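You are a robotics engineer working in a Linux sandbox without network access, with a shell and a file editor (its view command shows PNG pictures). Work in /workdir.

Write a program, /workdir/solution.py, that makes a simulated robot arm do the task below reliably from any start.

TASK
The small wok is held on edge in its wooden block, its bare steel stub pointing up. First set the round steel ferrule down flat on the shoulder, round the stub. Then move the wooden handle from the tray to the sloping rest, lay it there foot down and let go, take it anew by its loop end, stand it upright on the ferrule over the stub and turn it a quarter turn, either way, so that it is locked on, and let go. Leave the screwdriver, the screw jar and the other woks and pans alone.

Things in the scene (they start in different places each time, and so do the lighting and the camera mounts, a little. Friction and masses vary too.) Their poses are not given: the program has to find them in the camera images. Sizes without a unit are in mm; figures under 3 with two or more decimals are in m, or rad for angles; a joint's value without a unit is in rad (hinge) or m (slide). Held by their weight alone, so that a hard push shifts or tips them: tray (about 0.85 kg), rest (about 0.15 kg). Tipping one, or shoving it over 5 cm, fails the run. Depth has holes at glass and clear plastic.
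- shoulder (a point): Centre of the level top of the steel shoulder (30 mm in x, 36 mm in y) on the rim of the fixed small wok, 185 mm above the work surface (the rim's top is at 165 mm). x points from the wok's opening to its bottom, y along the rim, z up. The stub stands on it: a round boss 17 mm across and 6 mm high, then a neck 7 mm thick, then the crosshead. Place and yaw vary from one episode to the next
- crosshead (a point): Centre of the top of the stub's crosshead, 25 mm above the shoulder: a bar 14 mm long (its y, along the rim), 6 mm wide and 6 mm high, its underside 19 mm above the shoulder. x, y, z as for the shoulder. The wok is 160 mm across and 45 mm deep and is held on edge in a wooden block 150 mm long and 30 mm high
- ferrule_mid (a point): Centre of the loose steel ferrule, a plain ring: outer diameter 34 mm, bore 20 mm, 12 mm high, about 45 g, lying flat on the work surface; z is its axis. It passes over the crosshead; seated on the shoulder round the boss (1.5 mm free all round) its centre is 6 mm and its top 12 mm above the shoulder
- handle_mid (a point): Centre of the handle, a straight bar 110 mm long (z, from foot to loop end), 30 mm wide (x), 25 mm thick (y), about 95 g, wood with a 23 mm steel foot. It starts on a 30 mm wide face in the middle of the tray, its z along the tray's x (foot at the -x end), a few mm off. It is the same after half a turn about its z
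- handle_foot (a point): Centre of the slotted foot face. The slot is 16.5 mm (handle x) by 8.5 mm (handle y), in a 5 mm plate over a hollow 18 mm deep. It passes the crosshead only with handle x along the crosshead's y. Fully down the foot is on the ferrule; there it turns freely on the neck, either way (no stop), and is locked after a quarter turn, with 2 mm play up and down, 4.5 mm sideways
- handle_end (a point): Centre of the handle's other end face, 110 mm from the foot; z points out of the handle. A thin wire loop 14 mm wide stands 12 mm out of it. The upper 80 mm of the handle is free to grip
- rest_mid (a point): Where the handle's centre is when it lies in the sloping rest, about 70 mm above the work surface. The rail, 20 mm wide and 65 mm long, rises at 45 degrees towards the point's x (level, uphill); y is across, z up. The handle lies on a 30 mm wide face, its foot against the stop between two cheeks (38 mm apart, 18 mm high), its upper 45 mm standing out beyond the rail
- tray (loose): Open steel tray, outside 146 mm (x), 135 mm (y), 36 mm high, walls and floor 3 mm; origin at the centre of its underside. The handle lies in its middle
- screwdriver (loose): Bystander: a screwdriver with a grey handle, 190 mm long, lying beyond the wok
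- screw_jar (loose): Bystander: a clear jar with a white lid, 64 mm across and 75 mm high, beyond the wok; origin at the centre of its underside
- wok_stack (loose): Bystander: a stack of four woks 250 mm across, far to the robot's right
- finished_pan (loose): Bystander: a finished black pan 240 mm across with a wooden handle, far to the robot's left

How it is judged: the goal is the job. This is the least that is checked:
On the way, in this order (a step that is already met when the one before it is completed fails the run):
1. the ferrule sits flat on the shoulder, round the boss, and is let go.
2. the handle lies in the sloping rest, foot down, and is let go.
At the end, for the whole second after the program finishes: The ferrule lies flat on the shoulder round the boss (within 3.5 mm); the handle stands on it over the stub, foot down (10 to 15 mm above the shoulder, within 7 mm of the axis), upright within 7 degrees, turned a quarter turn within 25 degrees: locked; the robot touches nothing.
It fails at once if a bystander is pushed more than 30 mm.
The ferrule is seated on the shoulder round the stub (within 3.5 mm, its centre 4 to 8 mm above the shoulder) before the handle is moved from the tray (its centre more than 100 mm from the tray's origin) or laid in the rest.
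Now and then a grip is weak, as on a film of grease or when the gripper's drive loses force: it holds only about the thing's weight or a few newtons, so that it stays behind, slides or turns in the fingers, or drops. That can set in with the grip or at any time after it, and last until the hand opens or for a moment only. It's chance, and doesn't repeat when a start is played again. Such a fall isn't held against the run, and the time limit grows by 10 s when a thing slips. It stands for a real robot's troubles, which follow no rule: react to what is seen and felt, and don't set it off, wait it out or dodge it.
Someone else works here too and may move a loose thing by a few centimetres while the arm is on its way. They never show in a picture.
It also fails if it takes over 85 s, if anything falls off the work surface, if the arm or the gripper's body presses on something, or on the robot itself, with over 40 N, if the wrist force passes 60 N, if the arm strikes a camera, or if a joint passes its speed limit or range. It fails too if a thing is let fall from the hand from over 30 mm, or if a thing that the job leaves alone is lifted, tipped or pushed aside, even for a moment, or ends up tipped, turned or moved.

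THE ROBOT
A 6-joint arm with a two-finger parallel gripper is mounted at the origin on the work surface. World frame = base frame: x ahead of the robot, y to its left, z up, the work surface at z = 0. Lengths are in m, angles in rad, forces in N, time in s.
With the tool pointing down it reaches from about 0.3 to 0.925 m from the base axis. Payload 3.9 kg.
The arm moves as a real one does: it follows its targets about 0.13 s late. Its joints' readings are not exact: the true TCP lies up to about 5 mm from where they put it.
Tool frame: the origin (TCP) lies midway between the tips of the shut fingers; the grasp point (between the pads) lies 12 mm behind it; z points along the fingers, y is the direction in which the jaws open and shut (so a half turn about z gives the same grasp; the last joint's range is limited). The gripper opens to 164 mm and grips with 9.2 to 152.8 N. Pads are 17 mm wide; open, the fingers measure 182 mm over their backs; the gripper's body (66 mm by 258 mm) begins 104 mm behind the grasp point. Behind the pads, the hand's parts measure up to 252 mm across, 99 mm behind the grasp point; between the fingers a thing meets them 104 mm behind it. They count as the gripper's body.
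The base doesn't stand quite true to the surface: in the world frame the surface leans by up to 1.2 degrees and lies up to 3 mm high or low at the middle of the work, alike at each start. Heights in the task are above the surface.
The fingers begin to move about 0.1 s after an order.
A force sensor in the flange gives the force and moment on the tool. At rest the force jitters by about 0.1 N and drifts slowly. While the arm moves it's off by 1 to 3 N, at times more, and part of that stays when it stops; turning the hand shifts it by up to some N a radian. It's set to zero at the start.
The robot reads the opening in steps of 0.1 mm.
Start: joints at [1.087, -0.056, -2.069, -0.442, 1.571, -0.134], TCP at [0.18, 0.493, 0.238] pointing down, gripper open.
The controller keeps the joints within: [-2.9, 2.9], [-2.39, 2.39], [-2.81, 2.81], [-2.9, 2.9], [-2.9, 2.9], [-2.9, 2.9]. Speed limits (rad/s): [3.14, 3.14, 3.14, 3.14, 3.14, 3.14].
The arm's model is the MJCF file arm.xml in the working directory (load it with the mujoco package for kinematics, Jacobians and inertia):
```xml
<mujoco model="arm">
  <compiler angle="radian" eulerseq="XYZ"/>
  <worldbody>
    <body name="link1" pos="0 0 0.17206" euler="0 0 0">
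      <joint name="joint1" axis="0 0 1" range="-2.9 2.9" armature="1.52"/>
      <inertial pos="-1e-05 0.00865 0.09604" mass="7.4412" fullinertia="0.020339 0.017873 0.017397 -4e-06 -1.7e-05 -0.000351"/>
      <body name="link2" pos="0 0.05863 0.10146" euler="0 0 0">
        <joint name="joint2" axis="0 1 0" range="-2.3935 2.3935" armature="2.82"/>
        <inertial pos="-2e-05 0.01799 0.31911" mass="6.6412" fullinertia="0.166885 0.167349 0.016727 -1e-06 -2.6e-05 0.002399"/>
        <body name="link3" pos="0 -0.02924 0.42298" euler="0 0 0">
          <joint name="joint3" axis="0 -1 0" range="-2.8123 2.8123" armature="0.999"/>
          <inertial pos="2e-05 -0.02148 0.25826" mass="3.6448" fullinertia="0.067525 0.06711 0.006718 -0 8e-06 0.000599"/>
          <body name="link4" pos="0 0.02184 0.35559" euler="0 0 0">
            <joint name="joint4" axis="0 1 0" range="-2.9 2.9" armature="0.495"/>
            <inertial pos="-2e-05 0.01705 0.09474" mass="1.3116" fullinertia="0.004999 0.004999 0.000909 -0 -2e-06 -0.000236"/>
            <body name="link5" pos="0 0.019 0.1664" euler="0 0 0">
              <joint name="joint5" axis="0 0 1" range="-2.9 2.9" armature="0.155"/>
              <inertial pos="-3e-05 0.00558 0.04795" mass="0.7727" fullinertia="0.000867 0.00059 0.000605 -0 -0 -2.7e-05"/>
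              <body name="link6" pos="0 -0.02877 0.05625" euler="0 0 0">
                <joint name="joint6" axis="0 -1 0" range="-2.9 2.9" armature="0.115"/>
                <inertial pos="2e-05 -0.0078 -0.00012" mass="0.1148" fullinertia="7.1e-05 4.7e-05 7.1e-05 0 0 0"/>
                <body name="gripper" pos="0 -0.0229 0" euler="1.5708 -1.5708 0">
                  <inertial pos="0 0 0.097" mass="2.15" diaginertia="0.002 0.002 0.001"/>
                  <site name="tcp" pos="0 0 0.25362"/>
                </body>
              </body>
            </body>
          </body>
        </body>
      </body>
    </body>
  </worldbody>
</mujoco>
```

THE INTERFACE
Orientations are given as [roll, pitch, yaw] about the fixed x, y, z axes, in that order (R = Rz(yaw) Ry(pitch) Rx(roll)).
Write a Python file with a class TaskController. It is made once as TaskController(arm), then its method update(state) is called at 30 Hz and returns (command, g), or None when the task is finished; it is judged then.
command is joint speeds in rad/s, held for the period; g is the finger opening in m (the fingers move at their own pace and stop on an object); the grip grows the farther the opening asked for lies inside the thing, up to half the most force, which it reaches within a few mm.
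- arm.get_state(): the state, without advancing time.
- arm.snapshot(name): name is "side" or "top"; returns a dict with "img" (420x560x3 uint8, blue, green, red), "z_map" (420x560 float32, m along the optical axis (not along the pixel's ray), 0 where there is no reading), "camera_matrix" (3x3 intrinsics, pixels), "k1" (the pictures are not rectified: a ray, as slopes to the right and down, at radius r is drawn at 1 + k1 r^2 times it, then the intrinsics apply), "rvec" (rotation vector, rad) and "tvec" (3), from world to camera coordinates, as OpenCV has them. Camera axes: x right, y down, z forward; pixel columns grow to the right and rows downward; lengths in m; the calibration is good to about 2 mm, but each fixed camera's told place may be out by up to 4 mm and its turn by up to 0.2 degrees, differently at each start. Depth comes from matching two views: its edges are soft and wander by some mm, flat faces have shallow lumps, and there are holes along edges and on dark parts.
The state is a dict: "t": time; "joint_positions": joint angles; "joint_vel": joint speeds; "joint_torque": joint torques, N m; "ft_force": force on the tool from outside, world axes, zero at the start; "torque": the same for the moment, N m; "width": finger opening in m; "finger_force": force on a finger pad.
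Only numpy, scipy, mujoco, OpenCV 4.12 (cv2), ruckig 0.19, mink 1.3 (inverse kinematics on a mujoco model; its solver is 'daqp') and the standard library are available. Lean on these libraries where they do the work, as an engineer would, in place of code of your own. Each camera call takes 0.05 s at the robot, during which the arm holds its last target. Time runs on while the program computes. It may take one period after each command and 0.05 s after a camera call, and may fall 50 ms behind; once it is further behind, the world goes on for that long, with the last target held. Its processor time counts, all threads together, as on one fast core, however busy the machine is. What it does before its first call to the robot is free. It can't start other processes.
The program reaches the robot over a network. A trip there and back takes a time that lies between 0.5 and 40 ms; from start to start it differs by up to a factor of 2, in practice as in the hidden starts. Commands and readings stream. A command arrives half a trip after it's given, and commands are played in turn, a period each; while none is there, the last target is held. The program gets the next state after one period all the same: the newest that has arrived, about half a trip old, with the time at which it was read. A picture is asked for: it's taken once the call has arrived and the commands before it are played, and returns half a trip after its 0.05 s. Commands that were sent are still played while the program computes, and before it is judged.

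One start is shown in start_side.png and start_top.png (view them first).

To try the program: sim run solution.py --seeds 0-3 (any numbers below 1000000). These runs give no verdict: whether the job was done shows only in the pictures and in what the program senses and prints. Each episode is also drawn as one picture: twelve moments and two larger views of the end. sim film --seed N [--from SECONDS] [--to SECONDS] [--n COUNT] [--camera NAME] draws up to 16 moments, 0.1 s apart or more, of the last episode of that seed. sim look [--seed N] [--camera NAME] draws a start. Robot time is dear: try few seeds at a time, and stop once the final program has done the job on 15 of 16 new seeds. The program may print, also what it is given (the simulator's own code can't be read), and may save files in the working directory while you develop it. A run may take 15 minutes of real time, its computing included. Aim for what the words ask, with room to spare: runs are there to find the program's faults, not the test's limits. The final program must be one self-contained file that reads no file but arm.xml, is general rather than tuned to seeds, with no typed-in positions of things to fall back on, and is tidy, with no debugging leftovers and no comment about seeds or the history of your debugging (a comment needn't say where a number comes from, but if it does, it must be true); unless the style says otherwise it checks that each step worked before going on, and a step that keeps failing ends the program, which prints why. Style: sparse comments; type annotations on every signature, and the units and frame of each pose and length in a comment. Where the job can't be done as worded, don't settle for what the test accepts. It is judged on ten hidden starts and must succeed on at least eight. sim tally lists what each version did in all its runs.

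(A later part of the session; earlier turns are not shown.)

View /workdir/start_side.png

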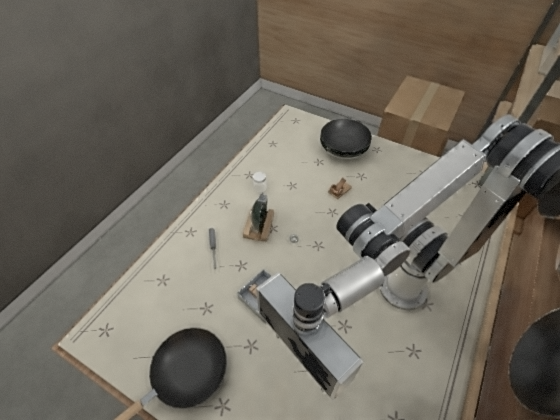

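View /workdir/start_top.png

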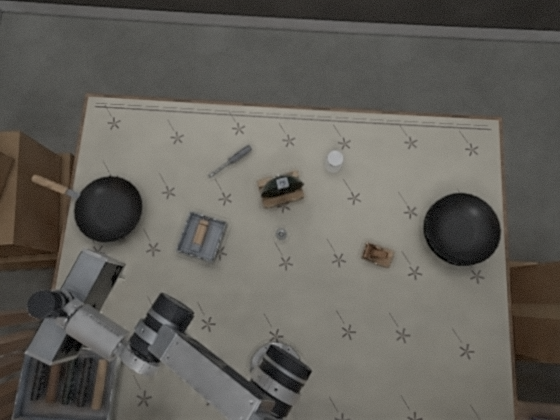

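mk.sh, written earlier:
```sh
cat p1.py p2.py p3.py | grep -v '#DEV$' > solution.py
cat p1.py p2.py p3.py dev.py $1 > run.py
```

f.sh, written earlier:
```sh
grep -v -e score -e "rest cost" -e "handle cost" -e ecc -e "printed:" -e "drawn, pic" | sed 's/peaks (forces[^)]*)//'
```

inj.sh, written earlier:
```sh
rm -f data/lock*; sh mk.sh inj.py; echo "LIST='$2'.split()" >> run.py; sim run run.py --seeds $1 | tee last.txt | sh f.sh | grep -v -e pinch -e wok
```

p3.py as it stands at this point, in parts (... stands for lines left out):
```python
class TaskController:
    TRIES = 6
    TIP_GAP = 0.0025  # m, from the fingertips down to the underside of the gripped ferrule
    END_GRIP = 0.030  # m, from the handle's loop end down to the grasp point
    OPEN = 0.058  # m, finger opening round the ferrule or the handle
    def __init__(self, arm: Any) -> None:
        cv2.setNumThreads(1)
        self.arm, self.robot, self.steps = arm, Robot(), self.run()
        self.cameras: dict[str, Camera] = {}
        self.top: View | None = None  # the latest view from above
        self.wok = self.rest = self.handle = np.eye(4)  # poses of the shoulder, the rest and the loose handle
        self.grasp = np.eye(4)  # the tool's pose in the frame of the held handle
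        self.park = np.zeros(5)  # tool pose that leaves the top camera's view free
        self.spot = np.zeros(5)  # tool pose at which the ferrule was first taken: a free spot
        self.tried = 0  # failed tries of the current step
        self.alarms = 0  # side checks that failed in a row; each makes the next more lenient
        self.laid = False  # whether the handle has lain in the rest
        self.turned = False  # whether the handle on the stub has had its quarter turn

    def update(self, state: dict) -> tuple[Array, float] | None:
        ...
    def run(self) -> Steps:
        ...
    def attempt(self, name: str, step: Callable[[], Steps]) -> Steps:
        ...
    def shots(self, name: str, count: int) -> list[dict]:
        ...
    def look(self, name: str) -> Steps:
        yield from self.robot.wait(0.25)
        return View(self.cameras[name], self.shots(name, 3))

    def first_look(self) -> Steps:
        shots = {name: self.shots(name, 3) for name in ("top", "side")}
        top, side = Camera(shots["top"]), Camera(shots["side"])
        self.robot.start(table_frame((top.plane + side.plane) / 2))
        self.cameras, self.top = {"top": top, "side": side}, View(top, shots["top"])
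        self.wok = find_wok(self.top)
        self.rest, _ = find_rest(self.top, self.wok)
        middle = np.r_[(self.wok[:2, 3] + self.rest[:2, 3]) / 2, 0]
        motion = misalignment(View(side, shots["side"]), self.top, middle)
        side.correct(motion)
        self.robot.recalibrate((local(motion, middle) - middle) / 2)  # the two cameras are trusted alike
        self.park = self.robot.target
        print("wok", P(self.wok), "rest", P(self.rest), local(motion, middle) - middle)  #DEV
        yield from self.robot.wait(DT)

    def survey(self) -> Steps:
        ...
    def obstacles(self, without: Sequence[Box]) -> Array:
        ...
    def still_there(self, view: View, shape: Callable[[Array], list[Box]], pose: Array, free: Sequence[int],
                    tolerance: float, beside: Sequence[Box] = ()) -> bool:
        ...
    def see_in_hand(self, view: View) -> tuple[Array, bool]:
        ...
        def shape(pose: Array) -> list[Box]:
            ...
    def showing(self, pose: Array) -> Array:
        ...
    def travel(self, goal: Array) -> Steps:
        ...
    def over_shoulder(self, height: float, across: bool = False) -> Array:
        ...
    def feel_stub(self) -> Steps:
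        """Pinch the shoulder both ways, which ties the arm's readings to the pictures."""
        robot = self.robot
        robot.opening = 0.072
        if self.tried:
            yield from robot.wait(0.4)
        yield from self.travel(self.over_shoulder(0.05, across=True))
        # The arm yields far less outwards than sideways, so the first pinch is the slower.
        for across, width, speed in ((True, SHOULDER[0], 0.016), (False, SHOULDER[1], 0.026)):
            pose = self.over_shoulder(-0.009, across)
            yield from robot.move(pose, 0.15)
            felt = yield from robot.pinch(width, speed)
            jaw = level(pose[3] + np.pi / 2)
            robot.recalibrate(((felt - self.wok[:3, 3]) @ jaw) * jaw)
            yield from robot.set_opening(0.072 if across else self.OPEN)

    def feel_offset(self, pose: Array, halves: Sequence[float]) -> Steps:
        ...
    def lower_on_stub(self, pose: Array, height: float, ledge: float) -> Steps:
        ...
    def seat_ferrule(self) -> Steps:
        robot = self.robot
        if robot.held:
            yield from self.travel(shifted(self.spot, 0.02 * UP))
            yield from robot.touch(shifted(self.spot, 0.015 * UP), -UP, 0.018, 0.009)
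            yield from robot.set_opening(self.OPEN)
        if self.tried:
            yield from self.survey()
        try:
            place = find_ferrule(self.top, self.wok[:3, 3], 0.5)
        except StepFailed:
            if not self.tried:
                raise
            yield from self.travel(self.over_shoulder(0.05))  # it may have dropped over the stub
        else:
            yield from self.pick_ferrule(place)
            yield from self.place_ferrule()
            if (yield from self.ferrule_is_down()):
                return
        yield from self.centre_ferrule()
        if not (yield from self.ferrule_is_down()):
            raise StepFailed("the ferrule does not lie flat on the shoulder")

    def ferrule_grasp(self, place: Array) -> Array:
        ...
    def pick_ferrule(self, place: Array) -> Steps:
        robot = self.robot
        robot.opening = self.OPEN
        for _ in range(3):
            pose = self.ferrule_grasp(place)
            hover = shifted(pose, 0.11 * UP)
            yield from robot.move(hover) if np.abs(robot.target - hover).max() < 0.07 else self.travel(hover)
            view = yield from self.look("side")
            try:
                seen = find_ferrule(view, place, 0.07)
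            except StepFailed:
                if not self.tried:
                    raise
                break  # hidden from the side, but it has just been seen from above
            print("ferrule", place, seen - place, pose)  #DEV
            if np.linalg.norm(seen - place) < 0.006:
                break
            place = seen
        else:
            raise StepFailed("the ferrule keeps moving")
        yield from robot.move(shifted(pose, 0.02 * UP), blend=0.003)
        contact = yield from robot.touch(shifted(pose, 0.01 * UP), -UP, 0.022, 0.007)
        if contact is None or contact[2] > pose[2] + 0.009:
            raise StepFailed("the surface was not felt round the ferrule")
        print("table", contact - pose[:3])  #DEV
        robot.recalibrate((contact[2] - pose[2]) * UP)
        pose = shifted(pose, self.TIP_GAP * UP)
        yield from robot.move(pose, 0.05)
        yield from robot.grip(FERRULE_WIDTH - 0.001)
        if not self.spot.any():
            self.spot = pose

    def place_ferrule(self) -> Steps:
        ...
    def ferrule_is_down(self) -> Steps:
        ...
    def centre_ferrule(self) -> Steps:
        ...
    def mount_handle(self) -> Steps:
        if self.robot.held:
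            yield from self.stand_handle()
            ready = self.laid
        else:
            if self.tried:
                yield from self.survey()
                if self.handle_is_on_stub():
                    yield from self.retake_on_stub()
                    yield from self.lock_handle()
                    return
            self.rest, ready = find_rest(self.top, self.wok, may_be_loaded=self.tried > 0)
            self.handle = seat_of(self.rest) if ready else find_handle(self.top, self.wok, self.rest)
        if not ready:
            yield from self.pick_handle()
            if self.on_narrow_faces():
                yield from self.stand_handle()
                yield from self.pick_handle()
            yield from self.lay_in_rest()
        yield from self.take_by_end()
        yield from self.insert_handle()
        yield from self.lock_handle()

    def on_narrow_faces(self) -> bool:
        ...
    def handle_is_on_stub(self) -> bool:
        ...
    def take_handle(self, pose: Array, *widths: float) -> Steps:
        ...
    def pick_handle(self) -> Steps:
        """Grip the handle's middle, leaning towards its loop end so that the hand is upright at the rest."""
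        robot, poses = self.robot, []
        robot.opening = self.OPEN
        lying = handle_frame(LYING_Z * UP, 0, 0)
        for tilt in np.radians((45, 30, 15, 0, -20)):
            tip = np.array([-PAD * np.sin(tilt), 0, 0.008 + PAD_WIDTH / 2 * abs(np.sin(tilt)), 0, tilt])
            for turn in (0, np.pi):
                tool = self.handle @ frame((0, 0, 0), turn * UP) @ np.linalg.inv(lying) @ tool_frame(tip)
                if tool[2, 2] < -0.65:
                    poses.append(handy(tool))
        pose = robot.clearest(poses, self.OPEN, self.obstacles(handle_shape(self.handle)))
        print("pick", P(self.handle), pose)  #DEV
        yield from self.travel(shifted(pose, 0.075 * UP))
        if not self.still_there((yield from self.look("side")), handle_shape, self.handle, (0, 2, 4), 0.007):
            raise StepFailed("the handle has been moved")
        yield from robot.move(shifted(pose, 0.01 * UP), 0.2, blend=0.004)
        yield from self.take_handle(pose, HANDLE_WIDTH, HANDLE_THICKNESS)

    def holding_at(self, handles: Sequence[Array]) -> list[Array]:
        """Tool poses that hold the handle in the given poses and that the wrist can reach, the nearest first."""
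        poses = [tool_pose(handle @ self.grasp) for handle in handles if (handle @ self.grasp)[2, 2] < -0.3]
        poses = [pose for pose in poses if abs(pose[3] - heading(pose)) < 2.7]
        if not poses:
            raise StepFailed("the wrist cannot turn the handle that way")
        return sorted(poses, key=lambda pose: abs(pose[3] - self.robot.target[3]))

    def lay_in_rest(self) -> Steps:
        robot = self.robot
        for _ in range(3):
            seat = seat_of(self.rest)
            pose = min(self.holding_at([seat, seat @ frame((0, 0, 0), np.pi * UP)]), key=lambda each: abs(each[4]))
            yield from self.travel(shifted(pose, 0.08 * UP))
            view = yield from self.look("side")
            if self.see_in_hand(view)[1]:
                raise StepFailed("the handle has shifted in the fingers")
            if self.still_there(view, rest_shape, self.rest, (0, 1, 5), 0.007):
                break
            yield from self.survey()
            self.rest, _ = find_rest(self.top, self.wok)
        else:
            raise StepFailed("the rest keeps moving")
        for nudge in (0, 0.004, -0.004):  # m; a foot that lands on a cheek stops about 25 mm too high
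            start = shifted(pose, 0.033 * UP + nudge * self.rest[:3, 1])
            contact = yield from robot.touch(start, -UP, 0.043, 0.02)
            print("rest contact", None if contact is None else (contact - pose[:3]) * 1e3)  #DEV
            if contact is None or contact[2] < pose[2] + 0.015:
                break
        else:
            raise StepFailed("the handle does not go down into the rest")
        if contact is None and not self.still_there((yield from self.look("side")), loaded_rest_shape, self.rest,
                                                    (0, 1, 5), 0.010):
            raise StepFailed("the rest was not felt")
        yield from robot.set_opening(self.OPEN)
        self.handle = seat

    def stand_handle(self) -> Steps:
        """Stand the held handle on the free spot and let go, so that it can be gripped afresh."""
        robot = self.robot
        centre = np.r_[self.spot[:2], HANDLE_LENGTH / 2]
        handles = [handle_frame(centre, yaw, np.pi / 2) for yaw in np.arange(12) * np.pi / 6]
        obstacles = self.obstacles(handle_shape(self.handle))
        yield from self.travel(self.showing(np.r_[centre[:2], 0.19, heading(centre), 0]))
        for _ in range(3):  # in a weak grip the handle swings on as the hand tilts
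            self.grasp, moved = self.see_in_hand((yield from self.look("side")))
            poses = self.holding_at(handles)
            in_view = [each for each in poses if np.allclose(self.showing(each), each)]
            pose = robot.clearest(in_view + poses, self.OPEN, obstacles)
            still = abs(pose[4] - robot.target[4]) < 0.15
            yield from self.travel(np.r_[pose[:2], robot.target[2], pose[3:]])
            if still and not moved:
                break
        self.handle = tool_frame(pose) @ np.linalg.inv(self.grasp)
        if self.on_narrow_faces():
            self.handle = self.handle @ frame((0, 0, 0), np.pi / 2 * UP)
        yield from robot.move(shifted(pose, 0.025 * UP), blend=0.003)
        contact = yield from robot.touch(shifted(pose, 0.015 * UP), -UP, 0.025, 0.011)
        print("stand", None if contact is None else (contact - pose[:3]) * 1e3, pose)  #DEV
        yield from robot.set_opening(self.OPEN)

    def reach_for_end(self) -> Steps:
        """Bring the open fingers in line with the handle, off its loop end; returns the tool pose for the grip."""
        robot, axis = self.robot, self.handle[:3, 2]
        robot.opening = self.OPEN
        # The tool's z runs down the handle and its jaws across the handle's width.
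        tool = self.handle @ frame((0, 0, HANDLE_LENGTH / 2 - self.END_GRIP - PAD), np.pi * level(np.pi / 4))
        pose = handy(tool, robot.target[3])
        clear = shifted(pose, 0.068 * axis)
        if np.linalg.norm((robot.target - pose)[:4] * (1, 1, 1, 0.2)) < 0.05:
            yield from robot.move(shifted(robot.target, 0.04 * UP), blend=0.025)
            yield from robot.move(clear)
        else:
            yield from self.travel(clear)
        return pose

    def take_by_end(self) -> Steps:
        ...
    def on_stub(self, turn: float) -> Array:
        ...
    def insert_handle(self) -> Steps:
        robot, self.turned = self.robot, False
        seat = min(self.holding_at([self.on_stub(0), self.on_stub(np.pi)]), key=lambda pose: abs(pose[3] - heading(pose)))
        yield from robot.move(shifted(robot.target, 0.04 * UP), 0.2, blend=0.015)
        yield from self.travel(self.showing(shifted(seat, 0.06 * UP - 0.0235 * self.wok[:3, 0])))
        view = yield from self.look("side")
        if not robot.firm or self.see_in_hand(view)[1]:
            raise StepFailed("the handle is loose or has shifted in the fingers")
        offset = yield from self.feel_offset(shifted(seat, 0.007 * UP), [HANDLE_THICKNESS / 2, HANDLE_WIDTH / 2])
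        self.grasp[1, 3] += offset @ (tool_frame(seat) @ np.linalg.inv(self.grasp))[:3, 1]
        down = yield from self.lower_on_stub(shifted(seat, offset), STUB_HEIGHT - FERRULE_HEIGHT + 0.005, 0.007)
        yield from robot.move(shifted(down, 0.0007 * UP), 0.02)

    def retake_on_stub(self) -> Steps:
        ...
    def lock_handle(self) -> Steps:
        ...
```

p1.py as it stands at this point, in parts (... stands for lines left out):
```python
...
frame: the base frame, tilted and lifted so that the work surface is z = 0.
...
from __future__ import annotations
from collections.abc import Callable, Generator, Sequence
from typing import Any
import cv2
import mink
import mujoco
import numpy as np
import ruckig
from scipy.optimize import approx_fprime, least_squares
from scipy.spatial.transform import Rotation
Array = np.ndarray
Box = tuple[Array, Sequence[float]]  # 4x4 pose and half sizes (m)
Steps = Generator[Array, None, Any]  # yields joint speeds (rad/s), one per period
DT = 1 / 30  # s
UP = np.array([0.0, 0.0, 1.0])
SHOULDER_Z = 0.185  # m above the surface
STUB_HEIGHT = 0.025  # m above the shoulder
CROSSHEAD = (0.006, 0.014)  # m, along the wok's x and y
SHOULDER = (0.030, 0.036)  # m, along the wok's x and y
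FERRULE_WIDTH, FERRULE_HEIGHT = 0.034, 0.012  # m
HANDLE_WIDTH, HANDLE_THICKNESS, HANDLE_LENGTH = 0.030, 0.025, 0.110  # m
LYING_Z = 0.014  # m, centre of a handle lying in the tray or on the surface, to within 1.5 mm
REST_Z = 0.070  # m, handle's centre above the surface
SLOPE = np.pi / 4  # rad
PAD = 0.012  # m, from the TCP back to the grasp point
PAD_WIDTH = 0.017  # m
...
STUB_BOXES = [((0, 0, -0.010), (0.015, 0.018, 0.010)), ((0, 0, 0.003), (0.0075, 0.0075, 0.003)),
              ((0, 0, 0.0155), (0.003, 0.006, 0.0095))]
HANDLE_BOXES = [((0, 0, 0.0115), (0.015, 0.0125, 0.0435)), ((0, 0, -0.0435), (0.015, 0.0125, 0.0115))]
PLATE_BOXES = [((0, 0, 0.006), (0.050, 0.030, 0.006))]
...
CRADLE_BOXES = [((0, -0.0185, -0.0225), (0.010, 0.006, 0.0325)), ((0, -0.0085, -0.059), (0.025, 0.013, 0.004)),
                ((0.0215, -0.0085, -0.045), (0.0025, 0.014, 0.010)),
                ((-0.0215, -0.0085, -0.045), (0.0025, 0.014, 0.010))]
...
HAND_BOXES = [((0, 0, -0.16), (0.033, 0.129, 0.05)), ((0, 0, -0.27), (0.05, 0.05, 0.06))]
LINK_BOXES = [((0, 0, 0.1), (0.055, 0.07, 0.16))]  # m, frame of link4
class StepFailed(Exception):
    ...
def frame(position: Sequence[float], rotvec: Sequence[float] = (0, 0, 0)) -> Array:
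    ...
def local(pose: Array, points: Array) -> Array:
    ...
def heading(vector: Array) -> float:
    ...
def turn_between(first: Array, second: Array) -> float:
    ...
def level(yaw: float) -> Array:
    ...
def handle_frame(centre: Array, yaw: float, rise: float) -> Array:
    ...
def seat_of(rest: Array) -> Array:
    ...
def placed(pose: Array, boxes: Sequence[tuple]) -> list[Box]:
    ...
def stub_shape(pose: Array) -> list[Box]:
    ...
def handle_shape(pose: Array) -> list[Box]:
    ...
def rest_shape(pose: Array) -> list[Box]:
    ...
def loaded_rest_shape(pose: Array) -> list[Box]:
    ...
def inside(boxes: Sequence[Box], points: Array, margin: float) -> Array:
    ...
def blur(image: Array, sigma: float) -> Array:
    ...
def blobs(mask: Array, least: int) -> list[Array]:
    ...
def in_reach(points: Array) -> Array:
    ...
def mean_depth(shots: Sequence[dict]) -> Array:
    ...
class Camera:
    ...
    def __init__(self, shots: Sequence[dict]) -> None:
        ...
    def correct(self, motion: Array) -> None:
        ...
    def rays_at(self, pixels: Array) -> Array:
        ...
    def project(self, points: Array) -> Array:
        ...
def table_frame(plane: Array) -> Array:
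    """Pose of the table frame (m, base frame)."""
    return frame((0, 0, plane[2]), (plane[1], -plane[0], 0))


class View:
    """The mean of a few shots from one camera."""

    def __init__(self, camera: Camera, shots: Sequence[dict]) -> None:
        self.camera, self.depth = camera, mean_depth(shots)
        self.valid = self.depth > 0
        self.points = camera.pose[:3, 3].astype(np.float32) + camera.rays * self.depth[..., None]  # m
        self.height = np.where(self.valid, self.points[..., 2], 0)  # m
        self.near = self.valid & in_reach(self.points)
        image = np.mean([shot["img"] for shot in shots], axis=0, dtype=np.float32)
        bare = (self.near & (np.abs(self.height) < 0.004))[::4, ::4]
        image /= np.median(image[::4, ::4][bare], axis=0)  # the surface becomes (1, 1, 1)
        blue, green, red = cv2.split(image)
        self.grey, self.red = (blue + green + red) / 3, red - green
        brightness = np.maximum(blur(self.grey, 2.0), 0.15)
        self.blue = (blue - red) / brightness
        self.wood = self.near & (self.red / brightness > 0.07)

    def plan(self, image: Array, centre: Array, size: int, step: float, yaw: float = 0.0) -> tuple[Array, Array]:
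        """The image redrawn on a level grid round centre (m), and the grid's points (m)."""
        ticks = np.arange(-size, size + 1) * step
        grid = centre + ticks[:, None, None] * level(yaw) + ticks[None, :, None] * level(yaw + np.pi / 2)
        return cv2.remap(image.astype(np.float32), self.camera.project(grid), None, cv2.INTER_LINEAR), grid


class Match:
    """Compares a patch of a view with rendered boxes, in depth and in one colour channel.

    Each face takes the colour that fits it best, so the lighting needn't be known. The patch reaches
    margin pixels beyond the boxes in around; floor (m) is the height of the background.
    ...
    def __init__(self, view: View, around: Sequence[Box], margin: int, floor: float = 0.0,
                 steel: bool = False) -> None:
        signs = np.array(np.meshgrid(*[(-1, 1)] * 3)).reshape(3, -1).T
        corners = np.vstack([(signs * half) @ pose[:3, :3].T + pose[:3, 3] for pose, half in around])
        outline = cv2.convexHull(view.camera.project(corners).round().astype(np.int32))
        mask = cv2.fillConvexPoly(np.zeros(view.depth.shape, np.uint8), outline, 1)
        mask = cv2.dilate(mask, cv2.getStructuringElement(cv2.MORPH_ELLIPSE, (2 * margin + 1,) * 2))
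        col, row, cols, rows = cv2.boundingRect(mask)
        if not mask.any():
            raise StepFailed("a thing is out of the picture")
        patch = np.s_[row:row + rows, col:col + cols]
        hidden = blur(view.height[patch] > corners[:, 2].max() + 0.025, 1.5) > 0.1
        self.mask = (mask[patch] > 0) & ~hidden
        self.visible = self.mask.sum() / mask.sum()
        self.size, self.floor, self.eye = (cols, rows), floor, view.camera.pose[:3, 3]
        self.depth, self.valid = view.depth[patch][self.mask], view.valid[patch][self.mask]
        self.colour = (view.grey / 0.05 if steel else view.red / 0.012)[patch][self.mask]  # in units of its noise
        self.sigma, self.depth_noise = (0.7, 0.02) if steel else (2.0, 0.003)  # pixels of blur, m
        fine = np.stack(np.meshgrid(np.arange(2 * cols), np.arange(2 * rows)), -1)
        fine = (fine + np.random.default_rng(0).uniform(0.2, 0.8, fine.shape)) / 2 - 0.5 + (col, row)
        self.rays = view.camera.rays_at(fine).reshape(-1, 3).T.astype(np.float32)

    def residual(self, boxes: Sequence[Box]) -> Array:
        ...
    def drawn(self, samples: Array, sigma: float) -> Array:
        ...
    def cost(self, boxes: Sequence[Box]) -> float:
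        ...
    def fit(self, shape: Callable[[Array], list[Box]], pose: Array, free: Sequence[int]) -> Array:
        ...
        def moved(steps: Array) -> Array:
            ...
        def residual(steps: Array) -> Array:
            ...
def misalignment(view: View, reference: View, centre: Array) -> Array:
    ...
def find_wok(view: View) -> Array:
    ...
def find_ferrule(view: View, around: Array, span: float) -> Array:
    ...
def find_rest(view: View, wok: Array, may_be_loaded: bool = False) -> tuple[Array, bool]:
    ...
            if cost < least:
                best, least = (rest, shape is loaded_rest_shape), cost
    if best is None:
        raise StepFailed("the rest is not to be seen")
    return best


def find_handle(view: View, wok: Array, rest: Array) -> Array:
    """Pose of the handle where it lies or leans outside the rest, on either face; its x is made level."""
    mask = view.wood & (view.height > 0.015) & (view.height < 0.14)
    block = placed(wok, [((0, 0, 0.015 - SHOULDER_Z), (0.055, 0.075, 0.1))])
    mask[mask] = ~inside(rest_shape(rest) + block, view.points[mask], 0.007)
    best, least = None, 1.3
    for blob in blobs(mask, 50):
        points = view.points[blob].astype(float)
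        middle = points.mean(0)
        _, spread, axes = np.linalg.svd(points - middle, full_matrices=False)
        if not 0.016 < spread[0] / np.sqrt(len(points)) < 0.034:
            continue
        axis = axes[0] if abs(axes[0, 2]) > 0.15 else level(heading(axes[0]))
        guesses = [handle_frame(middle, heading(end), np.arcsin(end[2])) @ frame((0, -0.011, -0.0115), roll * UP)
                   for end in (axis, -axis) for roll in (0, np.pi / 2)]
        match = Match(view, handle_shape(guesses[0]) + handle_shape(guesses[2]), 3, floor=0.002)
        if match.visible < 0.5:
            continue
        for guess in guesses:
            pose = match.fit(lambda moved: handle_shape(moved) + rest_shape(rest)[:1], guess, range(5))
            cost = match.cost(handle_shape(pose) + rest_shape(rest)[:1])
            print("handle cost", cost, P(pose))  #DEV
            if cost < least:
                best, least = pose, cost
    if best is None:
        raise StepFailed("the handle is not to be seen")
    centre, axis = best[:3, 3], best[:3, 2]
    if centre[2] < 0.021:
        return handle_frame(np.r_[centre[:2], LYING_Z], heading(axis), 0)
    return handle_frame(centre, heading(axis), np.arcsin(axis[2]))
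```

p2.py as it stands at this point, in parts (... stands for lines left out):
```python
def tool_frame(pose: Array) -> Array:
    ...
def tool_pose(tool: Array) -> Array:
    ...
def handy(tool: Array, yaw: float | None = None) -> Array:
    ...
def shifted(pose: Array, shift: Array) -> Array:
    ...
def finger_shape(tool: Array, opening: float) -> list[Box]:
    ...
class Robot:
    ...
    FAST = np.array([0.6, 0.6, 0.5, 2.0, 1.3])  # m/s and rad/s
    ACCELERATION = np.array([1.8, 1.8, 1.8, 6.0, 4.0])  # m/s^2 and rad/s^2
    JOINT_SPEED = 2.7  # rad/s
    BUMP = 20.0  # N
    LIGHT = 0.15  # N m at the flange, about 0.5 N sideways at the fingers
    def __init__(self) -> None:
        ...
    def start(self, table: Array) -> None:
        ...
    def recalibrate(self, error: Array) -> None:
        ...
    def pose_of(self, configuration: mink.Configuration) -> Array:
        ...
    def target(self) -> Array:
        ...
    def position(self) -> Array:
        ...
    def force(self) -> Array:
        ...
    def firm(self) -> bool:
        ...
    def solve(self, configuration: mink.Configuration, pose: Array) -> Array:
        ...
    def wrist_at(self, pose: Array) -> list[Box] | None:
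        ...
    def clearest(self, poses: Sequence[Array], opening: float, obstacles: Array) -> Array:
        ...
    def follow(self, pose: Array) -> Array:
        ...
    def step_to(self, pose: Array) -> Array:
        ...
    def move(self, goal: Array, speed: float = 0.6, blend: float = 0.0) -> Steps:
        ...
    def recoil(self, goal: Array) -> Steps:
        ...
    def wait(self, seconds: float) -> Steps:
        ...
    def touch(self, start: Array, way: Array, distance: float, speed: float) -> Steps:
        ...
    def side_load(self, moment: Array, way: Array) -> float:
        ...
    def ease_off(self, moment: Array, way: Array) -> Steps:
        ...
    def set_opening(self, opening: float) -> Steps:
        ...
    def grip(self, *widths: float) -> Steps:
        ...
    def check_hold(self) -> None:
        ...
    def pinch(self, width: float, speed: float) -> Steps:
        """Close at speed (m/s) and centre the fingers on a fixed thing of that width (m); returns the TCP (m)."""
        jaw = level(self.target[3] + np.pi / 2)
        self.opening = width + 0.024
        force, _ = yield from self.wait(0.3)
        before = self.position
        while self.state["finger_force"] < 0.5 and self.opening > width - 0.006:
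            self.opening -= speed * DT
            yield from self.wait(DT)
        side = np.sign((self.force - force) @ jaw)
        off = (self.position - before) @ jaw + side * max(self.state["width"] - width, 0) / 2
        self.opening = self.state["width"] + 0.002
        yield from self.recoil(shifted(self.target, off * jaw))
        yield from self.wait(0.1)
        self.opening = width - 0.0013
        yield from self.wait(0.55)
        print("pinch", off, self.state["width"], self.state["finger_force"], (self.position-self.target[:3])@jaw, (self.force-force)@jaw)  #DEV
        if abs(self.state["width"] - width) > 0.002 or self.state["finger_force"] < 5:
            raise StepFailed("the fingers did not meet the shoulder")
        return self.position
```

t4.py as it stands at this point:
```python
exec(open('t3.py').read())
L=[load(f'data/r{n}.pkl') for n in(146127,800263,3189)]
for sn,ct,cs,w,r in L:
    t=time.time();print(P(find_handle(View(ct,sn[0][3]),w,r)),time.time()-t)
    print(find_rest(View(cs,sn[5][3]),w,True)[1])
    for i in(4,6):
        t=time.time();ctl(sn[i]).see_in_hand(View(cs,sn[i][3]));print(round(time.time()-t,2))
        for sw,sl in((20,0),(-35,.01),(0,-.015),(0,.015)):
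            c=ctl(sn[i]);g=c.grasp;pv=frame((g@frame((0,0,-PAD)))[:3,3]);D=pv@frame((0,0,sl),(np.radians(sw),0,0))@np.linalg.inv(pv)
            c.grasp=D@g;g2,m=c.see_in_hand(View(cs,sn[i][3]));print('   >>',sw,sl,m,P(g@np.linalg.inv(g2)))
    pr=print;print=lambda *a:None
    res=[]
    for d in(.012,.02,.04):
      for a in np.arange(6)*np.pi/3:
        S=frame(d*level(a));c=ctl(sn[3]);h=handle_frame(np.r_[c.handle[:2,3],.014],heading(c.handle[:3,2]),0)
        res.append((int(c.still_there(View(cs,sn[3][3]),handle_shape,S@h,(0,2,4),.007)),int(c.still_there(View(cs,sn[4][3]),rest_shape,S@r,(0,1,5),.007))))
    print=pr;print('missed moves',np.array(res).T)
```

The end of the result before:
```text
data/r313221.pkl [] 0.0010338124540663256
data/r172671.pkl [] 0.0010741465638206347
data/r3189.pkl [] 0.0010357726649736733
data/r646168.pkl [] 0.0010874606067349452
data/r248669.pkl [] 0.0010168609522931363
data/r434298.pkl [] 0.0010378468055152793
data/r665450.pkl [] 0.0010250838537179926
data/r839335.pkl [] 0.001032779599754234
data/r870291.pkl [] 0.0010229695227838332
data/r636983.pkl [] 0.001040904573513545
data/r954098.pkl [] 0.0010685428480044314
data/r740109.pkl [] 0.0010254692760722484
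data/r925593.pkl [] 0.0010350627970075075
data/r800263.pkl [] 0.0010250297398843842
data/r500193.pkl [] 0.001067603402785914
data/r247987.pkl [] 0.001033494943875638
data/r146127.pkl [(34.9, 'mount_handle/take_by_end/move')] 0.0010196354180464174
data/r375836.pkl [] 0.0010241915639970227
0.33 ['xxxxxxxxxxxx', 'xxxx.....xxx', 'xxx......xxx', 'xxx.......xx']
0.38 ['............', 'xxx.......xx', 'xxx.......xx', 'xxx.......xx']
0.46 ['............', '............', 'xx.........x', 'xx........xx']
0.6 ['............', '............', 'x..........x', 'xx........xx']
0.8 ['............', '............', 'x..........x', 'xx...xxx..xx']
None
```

```bash
cd /workdir; python - <<'E'
s=open('p3.py').read()
s=s.replace('''            yield from self.stand_handle()
            ready = self.laid
''','''            standing = yield from self.set_handle_down()
            ready = standing and self.laid
''')
s=s.replace('''            if self.on_narrow_faces():
                yield from self.stand_handle()
                yield from self.pick_handle()
            yield from self.lay_in_rest()
''','''            for _ in range(2):
                if self.on_narrow_faces():
                    yield from self.set_handle_down()
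                    yield from self.pick_handle()
            if self.on_narrow_faces():
                raise StepFailed("the handle is gripped across its thickness")
            yield from self.lay_in_rest()
''')
i=s.index('    def holding_at');j=s.index('    def lay_in_rest')
s=s[:i]+'''    def holding_at(self, *handles: Array) -> list[Array]:
        """Tool poses within reach that hold the handle at one of the poses, either way round; the least turn first."""
        tools = [handle @ frame((0, 0, 0), turn * UP) @ self.grasp for handle in handles for turn in (0, np.pi)]
        poses = [tool_pose(tool) for tool in tools if tool[2, 2] < -0.4]
        poses = [pose for pose in poses if abs(pose[3] - heading(pose)) < 2.6 and self.robot.wrist_at(pose)]
        return sorted(poses, key=lambda pose: abs(pose[3] - self.robot.target[3]))

'''+s[j:]
s=s.replace('''            pose = min(self.holding_at([seat, seat @ frame((0, 0, 0), np.pi * UP)]), key=lambda each: abs(each[4]))
''','''            poses = self.holding_at(seat)
            if not poses:
                raise StepFailed("the rest is out of reach with this grip")
            pose = min(poses, key=lambda each: abs(each[4]))
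''')
s=s.replace('''        seat = min(self.holding_at([self.on_stub(0), self.on_stub(np.pi)]), key=lambda pose: abs(pose[3] - heading(pose)))
''','''        poses = self.holding_at(self.on_stub(0))
        if not poses:
            raise StepFailed("the stub is out of reach")
        seat = min(poses, key=lambda pose: abs(pose[3] - heading(pose)))
''')
i=s.index('    def stand_handle');j=s.index('    def reach_for_end')
s=s[:i]+'''    def set_handle_down(self) -> Steps:
        """Let go of the handle on the free spot, to grip it afresh. True if it stands; else it lies."""
        robot, spot = self.robot, np.r_[self.spot[:2], 0]
        outwards = heading(spot)
        standing = [handle_frame(spot + HANDLE_LENGTH / 2 * UP, yaw, np.pi / 2) for yaw in np.arange(6) * np.pi / 6]
        lying = [handle_frame(spot + LYING_Z * UP, outwards + turn, 0) for turn in np.radians((-90, -60, 60, 90))]
        obstacles = self.obstacles(handle_shape(self.handle))
        yield from self.travel(self.showing(np.r_[spot[:2], 0.19, outwards, 0]))
        for _ in range(3):  # in a weak grip the handle swings on as the hand tilts
            view = yield from self.look("side")
            self.grasp, moved = self.see_in_hand(view)
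            poses = sorted(self.holding_at(*standing), key=lambda each: not np.allclose(self.showing(each), each))
            pose = robot.clearest(poses + self.holding_at(*lying), self.OPEN, obstacles)
            settled = not moved and abs(pose[4] - robot.target[4]) < 0.15
            yield from self.travel(np.r_[pose[:2], robot.target[2], pose[3:]])
            if settled:
                break
        self.handle = tool_frame(pose) @ np.linalg.inv(self.grasp)
        stands = self.handle[2, 2] > 0.9
        if stands and self.on_narrow_faces():
            self.handle = self.handle @ frame((0, 0, 0), np.pi / 2 * UP)
        yield from robot.move(shifted(pose, 0.025 * UP), blend=0.003)
        contact = yield from robot.touch(shifted(pose, 0.015 * UP), -UP, 0.025, 0.011)
        print("stand", stands, None if contact is None else (contact - pose[:3]) * 1e3, pose)  #DEV
        yield from robot.set_opening(self.OPEN)
        return stands

'''+s[j:]
s=s.replace('''        contact = yield from robot.touch(shifted(pose, 0.015 * UP), -UP, 0.025, 0.011)
        print("stand", stands, None if contact is None else (contact - pose[:3]) * 1e3, pose)  #DEV''','''        yield from robot.touch(shifted(pose, 0.015 * UP), -UP, 0.025, 0.011)  # a weak grip may give before it's felt
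        print("stand", stands, (robot.position - pose[:3]) * 1e3, pose)  #DEV''')
s=s.replace('''        yield from self.robot.wait(0.25)
        return View''','''        yield from self.robot.wait(0.25)
        self.robot.check_hold()
        return View''')
open('p3.py','w').write(s)
s=open('inj.py').read()
s=s.replace("_B=Task","SC['fake']=SC['narrow']=(lambda *a:False,0,0)\n_B=Task")
s+='''    def lay_in_rest(s):
        if s.sc=='fake' and not hasattr(s,'f1'): s.f1=1;print('FAKE rest');s.rest=frame((.015,.015,0))@s.rest
        yield from super().lay_in_rest()
    def lock_handle(s):
        if s.sc=='fake' and not hasattr(s,'f2'):
            s.f2=1;print('FAKE loss');yield from s.robot.set_opening(.04);raise StepFailed('fake')
        yield from super().lock_handle()
    def on_narrow_faces(s):
        if s.sc=='narrow' and getattr(s,'f3',0)<2: s.f3=getattr(s,'f3',0)+1;return True
        return super().on_narrow_faces()
'''
open('inj.py','w').write(s)
E
sh inj.sh 18 han_hover;  sh inj.sh 20 fake; grep pinch last.txt; sh inj.sh 22-23 "narrow han_swing1"
```

```text
seed 18: ran (49.32 s, 1.52 s of it while the program computed)
  : {'wrist_N': 17.16, 'joint_speed': 0.63}; upsets: ['ferrule was moved 35 mm at 9.6 s']
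    [10.2] ferrule [0.4492 0.0352 0.    ] [0.0346 0.0165 0.    ] [ 0.4492  0.0352  0.     -0.4048  0.    ]
    [11.1] ferrule [0.4837 0.0516 0.    ] [ 0.0007 -0.0024  0.    ] [ 0.4837  0.0516  0.     -0.3594  0.    ]
    [14.2] table [ 0.0001 -0.0001  0.0002]
    [14.8] grip 0.0315 76.3885
    [20.4] offset 0 0.0039
    [25.1] lower (0, 0) [ 0.1591  0.1092 -1.2994]
    [26.2] ferrule down True 0.0271
    [26.3] pick [480.7 306.   14. ][90.   0.  91.9] [0.4722 0.3057 0.014  0.0329 0.7854]
    [28.5] confirm handle_shape [1.  0.  0.1][0.  2.1 0. ] cost 0.63 vis 0.80
    [30.0] grip 0.0294 76.2296
    [32.4] in hand [-3.3  1.5 -0.5][-4.7  0.   0. ] [1.25, 1.236, 1.26] 0.8359
    [32.4] confirm rest_shape [-0.3 -2.4  0. ][ 0.   0.  -3.9] cost 0.37 vis 0.91
    [35.4] rest contact [ 0.2347 -0.1717  1.5074]
    [37.2] confirm handle_shape [-3.1 -1.6  2.4][-0.5  0.   0. ] cost 0.56 vis 1.00
    [38.6] grip 0.0296 75.936
    [40.8] in hand [-1.2  3.   6. ][ 3.  0. -0.] [1.102, 1.176, 1.173] 0.8888
    [40.8] INJECT han_hover
    [41.2] WEAK force 0.0 insert_handle/feel_offset/move
    [42.0] 42.0 s: could not mount the handle: the thing slipped out of the fingers.
    [44.1] 44.1 s: could not mount the handle: the handle is not to be seen.
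    [45.0] 45.0 s: could not mount the handle: the handle is not to be seen.
    [46.0] 46.0 s: could not mount the handle: the handle is not to be seen.
    [46.8] 46.8 s: could not mount the handle: the handle is not to be seen.
    [47.7] 47.7 s: could not mount the handle: the handle is not to be seen.
    [48.0] Giving up: 6 tries to mount the handle failed.
    [48.0] data/r628445.pkl
1 run
seed 20: ran (55.18 s, 0.33 s of it while the program computed)
  : {'wrist_N': 20.05, 'joint_speed': 0.68}; upsets: ['ferrule was moved 26 mm at 2.4 s']
    [8.8] 8.8 s: could not feel for the stub: the fingers did not meet the shoulder.
    [17.9] 17.9 s: could not feel for the stub: the fingers did not meet the shoulder.
    [26.9] 26.9 s: could not feel for the stub: the fingers did not meet the shoulder.
    [35.9] 35.9 s: could not feel for the stub: the fingers did not meet the shoulder.
    [44.9] 44.9 s: could not feel for the stub: the fingers did not meet the shoulder.
    [53.9] 53.9 s: could not feel for the stub: the fingers did not meet the shoulder.
    [53.9] Giving up: 6 tries to feel for the stub failed.
    [53.9] data/r752890.pkl
1 run
    [5.0] pinch 0.001 0.029 13.9985 0.0 5.7658
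    [8.8] pinch 0.0008 0.0348 1.1279 0.0003 2.3575
    [14.1] pinch 0.0003 0.0289 5.5067 -0.0005 9.3084
    [17.9] pinch 0.0008 0.0348 1.7006 0.0005 3.2407
    [23.1] pinch 0.0003 0.0289 6.2237 -0.0004 10.0201
    [26.9] pinch 0.0009 0.0348 1.4506 0.0004 2.8113
    [32.1] pinch 0.0003 0.0289 6.6473 -0.0003 11.1931
    [35.9] pinch 0.0008 0.0348 1.8855 0.0005 3.9925
    [41.1] pinch 0.0003 0.0289 6.7903 -0.0003 11.5131
    [44.9] pinch 0.0008 0.0348 1.8759 0.0005 4.068
    [50.1] pinch 0.0003 0.0289 6.8667 -0.0003 11.2086
    [53.9] pinch 0.0008 0.0348 1.8452 0.0005 3.7062
seed 22: ran (56.58 s, 0.92 s of it while the program computed)
  : {'wrist_N': 16.6, 'joint_speed': 0.71}
    [11.0] ferrule [ 0.4358 -0.0823  0.    ] [0.0006 0.0009 0.    ] [ 0.4358 -0.0823  0.     -0.4774  0.    ]
    [14.4] table [ 0.      0.0001 -0.0018]
    [15.0] grip 0.0319 76.3986
    [20.4] offset 0 0.0008
    [25.2] lower (0, 0) [ 0.2325 -0.0279 -1.5166]
    [26.3] ferrule down True 0.0271
    [26.4] pick [428.1 320.   14. ][ 90.    0.  110.2] [0.4201 0.3171 0.014  0.3528 0.7854]
    [28.6] confirm handle_shape [-0.5  0.  -1.8][0.  0.6 0. ] cost 0.71 vis 0.75
    [30.1] grip 0.0294 76.388
    [31.9] INJECT han_swing1
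    [32.0] WEAK force 4.9089 lay_in_rest/travel/move
    [32.9] in hand [ 2.8 -4.8 -1.9][ 0.2  0.  -0. ] [0.962, 0.947, 0.947] 0.6649
    [32.9] confirm rest_shape [-0.6  0.5  0. ][ 0.   0.  -0.4] cost 0.38 vis 0.96
    [35.7] rest contact [ 0.2236 -0.1076  3.4186]
    [37.6] confirm handle_shape [-0.8 -0.1  0.4][2.6 0.  0. ] cost 0.44 vis 1.00
    [38.9] grip 0.0296 75.7233
    [41.4] in hand [-0.2  1.9  0.4][ 3.3  0.  -0. ] [1.01, 1.017, 1.088] 0.9057
    [46.2] offset 0 0.0036
    [48.5] offset 1 0.0013
    [51.8] lower (0, 0) [0.0254 0.0016 1.1609]
    [54.0] pull [ 0.336  -0.5282  0.8937]
    [55.3] Done: the ferrule is seated and the handle is locked on.
    [55.3] data/r344437.pkl
seed 23: ran (46.16 s, 2.46 s of it while the program computed)
  : {'wrist_N': 18.31, 'joint_speed': 0.64}; upsets: ['ferrule was moved 27 mm at 1.5 s']
    [10.8] ferrule [0.4399 0.0323 0.    ] [0.0247 0.016  0.    ] [ 0.4399  0.0323  0.     -0.4055  0.    ]
    [11.7] ferrule [0.4646 0.0483 0.    ] [-0.0002  0.0001  0.    ] [ 0.4646  0.0483  0.     -0.3701  0.    ]
    [14.8] table [ 0.0001 -0.     -0.0008]
    [15.4] grip 0.0325 76.3986
    [20.9] offset 0 0.0022
    [25.7] lower (0, 0) [ 0.1287  0.1455 -1.318 ]
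    [26.7] ferrule down True 0.0271
    [26.8] pick [441.9 311.6  14. ][90.  -0.  73.6] [ 0.4337  0.314   0.014  -0.2859  0.7854]
    [29.0] confirm handle_shape [-0.1  0.   0. ][ 0.  -0.2  0. ] cost 0.78 vis 0.83
    [30.5] grip 0.0294 76.3614
    [32.4] in hand [-0.6 -0.3  0.3][-0.3  0.  -0. ] [0.598, 0.63, 0.622] 0.7091
    [33.9] in hand [-0.4  1.3 -1.5][ 0.1  0.  -0. ] [0.548, 0.582, 0.721] 0.3349
    [37.1] stand True [0.388  0.2713 1.1788] [ 0.4649  0.0479  0.0483 -1.0472 -0.7815]
    [37.5] 37.5 s: could not mount the handle: there is no room for the hand.
    [40.4] 40.4 s: could not mount the handle: the handle is not to be seen.
    [41.4] 41.4 s: could not mount the handle: the handle is not to be seen.
    [42.4] 42.4 s: could not mount the handle: the handle is not to be seen.
    [43.5] 43.5 s: could not mount the handle: the handle is not to be seen.
    [44.5] 44.5 s: could not mount the handle: the handle is not to be seen.
    [44.9] Giving up: 6 tries to mount the handle failed.
    [44.9] data/r734737.pkl
2 run
```

```bash
cd /workdir; cat > t6.py <<'E'
import pickle,sys,cv2,numpy as np
o=[]
for f in sys.argv[1:]:
    sn=pickle.load(open(f,'rb'))[1];x=[s for s in sn if s[0]=='top'][-1][3][0]
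    o.append(cv2.resize(np.clip(x['img'][110:310,170:410]*1.3,0,255).astype('u1'),None,fx=3.5,fy=3.5,interpolation=cv2.INTER_CUBIC))
cv2.imwrite('o.png',np.hstack(o))
E
python t6.py data/r628445.pkl data/r734737.pkl
```

View /workdir/o.png

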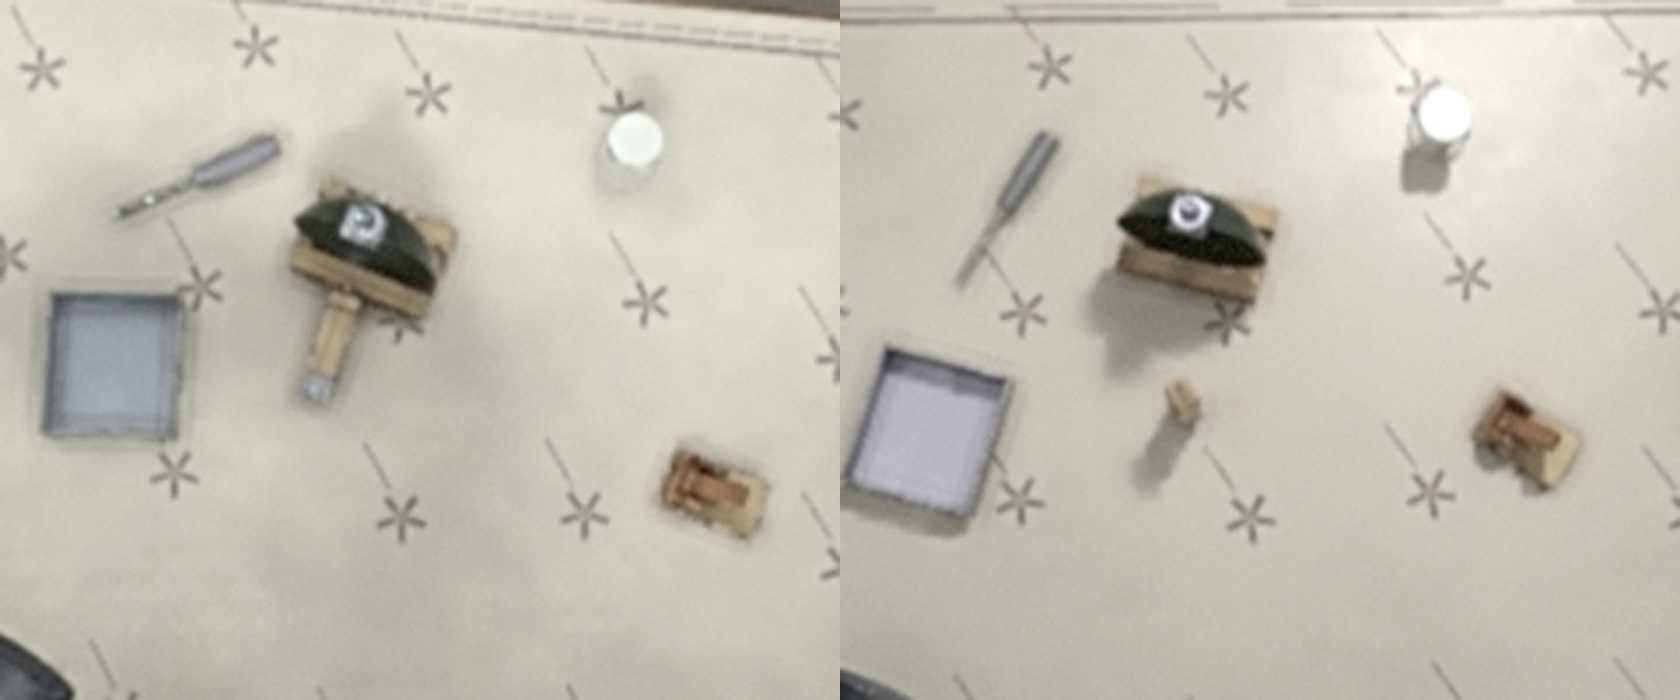

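```bash
cd /workdir; python - <<'E'
s=open('p1.py').read()
i=s.index("def find_handle(")
s=s[:i]+'''def handle_guesses(points: Array) -> tuple[list[Array], Sequence[int]]:
    """Handle poses that may explain a cloud of wooden points (m), and the freedoms to fit."""
    top = points[np.abs(points[:, 2] - HANDLE_LENGTH) < 0.015]
    middle = points.mean(0)
    _, spread, axes = np.linalg.svd(points - middle, full_matrices=False)
    if len(top) > 25 and np.ptp(points[:, :2], axis=0).max() < 0.06:
        centre = np.r_[top[:, :2].mean(0), HANDLE_LENGTH / 2]
        return [handle_frame(centre, yaw, np.pi / 2) for yaw in np.arange(4) * np.pi / 4], (0, 1, 5)
    if not 0.016 < spread[0] / np.sqrt(len(points)) < 0.034:
        return [], ()
    axis = axes[0] if abs(axes[0, 2]) > 0.15 else level(heading(axes[0]))
    return [handle_frame(middle, heading(end), np.arcsin(end[2])) @ frame((0, -0.011, -0.0115), roll * UP)
            for end in (axis, -axis) for roll in (0, np.pi / 2)], range(5)


def find_handle(view: View, first: View, wok: Array, rest: Array) -> Array:
    """Pose of the handle where it lies, leans or stands outside the rest; one of its x and y is taken as a level x.

    first is an earlier view from the same camera, which tells the wok's wooden block from the handle.
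    """
    block = first.valid & (first.height > 0.008) & (np.linalg.norm(first.points[..., :2] - wok[:2, 3], axis=-1) < 0.12)
    block = (cv2.dilate(block.astype(np.uint8), np.ones((3, 3), np.uint8)) > 0) & (blur(view.height - first.height, 1.0) < 0.012)
    mask = view.wood & ~block & (view.height > 0.015) & (view.height < 0.14)
    mask[mask] = ~inside(rest_shape(rest), view.points[mask], 0.007)

    def shape(pose: Array) -> list[Box]:
        return handle_shape(pose) + placed(rest, PLATE_BOXES)

    best, least = None, 1.3
    for blob in blobs(mask, 40):
        guesses, free = handle_guesses(view.points[blob].astype(float))
        if not guesses:
            continue
        match = Match(view, handle_shape(guesses[0]) + handle_shape(guesses[2]), 3, floor=0.002, skip=block)
        if match.visible < 0.4:
            continue
        for guess in guesses:
            pose = match.fit(shape, guess, free)
            cost = match.cost(shape(pose))
            print("handle cost", cost, P(pose))  #DEV
            if cost < least:
                best, least = pose, cost
    if best is None:
        raise StepFailed("the handle is not to be seen")
    centre, axis = best[:3, 3], best[:3, 2]
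    if axis[2] > 0.99:
        return best
    if centre[2] < 0.021:
        return handle_frame(np.r_[centre[:2], LYING_Z], heading(axis), 0)
    return handle_frame(centre, heading(axis), np.arcsin(axis[2]))
'''
s=s.replace("; one of its x and y is taken as a level x.",".").replace("first is an earlier view from the same camera, which tells the wok's wooden block from the handle.","Its x is made level, whichever face it lies on. first is an earlier view from the same camera,\n    which tells the wok's wooden block from the handle.")
s=s.replace("steel: bool = False) -> None:","steel: bool = False, skip: Array | None = None) -> None:")
s=s.replace("        self.mask = (mask[patch] > 0) & ~hidden\n","        self.mask = (mask[patch] > 0) & ~(hidden if skip is None else hidden | skip[patch])\n")
s=s.replace("margin pixels beyond the boxes in around; floor (m) is the height of the background.","margin pixels beyond the boxes in around, less the pixels in skip; floor (m) is the background's height.")
open('p1.py','w').write(s)
s=open('p3.py').read()
s=s.replace("find_handle(self.top, self.wok","find_handle(self.top, self.first, self.wok")
s=s.replace("        self.top: View | None = None  # the latest view from above\n","        self.first: View | None = None  # the first view from above\n        self.top: View | None = None  # the latest one\n")
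s=s.replace('''        self.cameras, self.top = {"top": top, "side": side}, View(top, shots["top"])
''','''        self.cameras = {"top": top, "side": side}
        self.first = self.top = View(top, shots["top"])
''')
s=s.replace("(45, 30, 15, 0, -20)","(45, 30, 15, 0, -20, 70, 90)")
s=s.replace('''        if self.tried:
            yield from robot.wait(0.4)
''','''        if self.tried:
            yield from robot.wait(0.4)
        if self.tried in (1, 2):  # the fingertips may have passed over the shoulder
            robot.recalibrate(-0.004 * UP)
''').replace("self.over_shoulder(-0.009, across)","self.over_shoulder(-0.013, across)").replace("-UP, 0.022, 0.007)","-UP, 0.026, 0.007)")
open('p3.py','w').write(s)
s=open('p2.py').read()
s=s.replace('''abs(self.state["width"] - width) > 0.002 or self.state["finger_force"] < 5''','''abs(self.state["width"] - width) > 0.002 or self.state["finger_force"] < 15''').replace("width - 0.0013","width - 0.001")
open('p2.py','w').write(s)
E
sh mk.sh; cat > t7.py <<'E'
exec(open('t3.py').read())
for n in(628445,734737,375836,870291,636983):
    sn,ct,cs,w,r=load(f'data/r{n}.pkl');f=View(ct,sn[0][3]);v=View(ct,[s for s in sn if s[0]=='top'][1][3])
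    r=find_rest(v,w,True)[0];h=find_handle(v,f,w,r);print('==>',P(h),P(find_handle(f,f,w,r)))
E
OMP_NUM_THREADS=1 python t7.py | grep -v -e ecc
```

```text
rest cost rest_shape 0.3782298885190152 [ 411.3 -322.6    0. ][   0.     0.  -105.8]
rest cost rest_shape 0.37042459679247464 [ 411.4 -323.2    0. ][   0.     0.  -104.9]
rest cost loaded_rest_shape 1.163042478011722 [ 409.4 -318.7    0. ][   0.     0.  -111.7]
handle cost 0.558412594633927 [530.6  79.2  20.8][  93.    -0.  -100.8]
handle cost 0.6271184491284353 [532.5  79.1  20.6][-179.3  -88.4  168. ]
handle cost 0.34962742894382876 [521.2  81.2  20.1][84.6  0.1 78.6]
handle cost 0.4392223670036757 [521.   81.2  20.2][  0.5 -84.1 167.8]
handle cost 0.6664376423537977 [494.3 306.7  13.5][ 84.3  -0.  -87.7]
handle cost 0.764793140654371 [494.7 306.9  12.7][  0.  -83.7   2.4]
handle cost 0.5279548269230584 [481.  306.1  14.7][93.5  0.  91.9]
handle cost 0.6356906386231984 [480.9 305.9  14.2][-179.9  -87.1    2.4]
==> [521.2  81.2  14. ][90.   0.  78.6] [481.  306.1  14. ][90.   0.  91.9]
rest cost rest_shape 0.3521829430946075 [ 428.6 -301.3    0. ][   0.     0.  -127.4]
rest cost rest_shape 0.9754010076745048 [468.3  49.8   0. ][   0.     0.  -177.7]
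rest cost loaded_rest_shape 1.1086326184802995 [479.9  53.5   0. ][   0.     0.  -167.2]
rest cost rest_shape 0.3312488764836751 [ 428.3 -301.4    0. ][   0.     0.  -125.9]
rest cost loaded_rest_shape 1.139987691743362 [ 427.  -299.9    0. ][   0.     0.  -129.5]
Traceback (most recent call last):
  File "/workdir/t7.py", line 4, in <module>
    r=find_rest(v,w,True)[0];h=find_handle(v,f,w,r);print('==>',P(h),P(find_handle(f,f,w,r)))
                               ~~~~~~~~~~~^^^^^^^^^
  File "<string>", line 418, in find_handle
StepFailed: the handle is not to be seen
```

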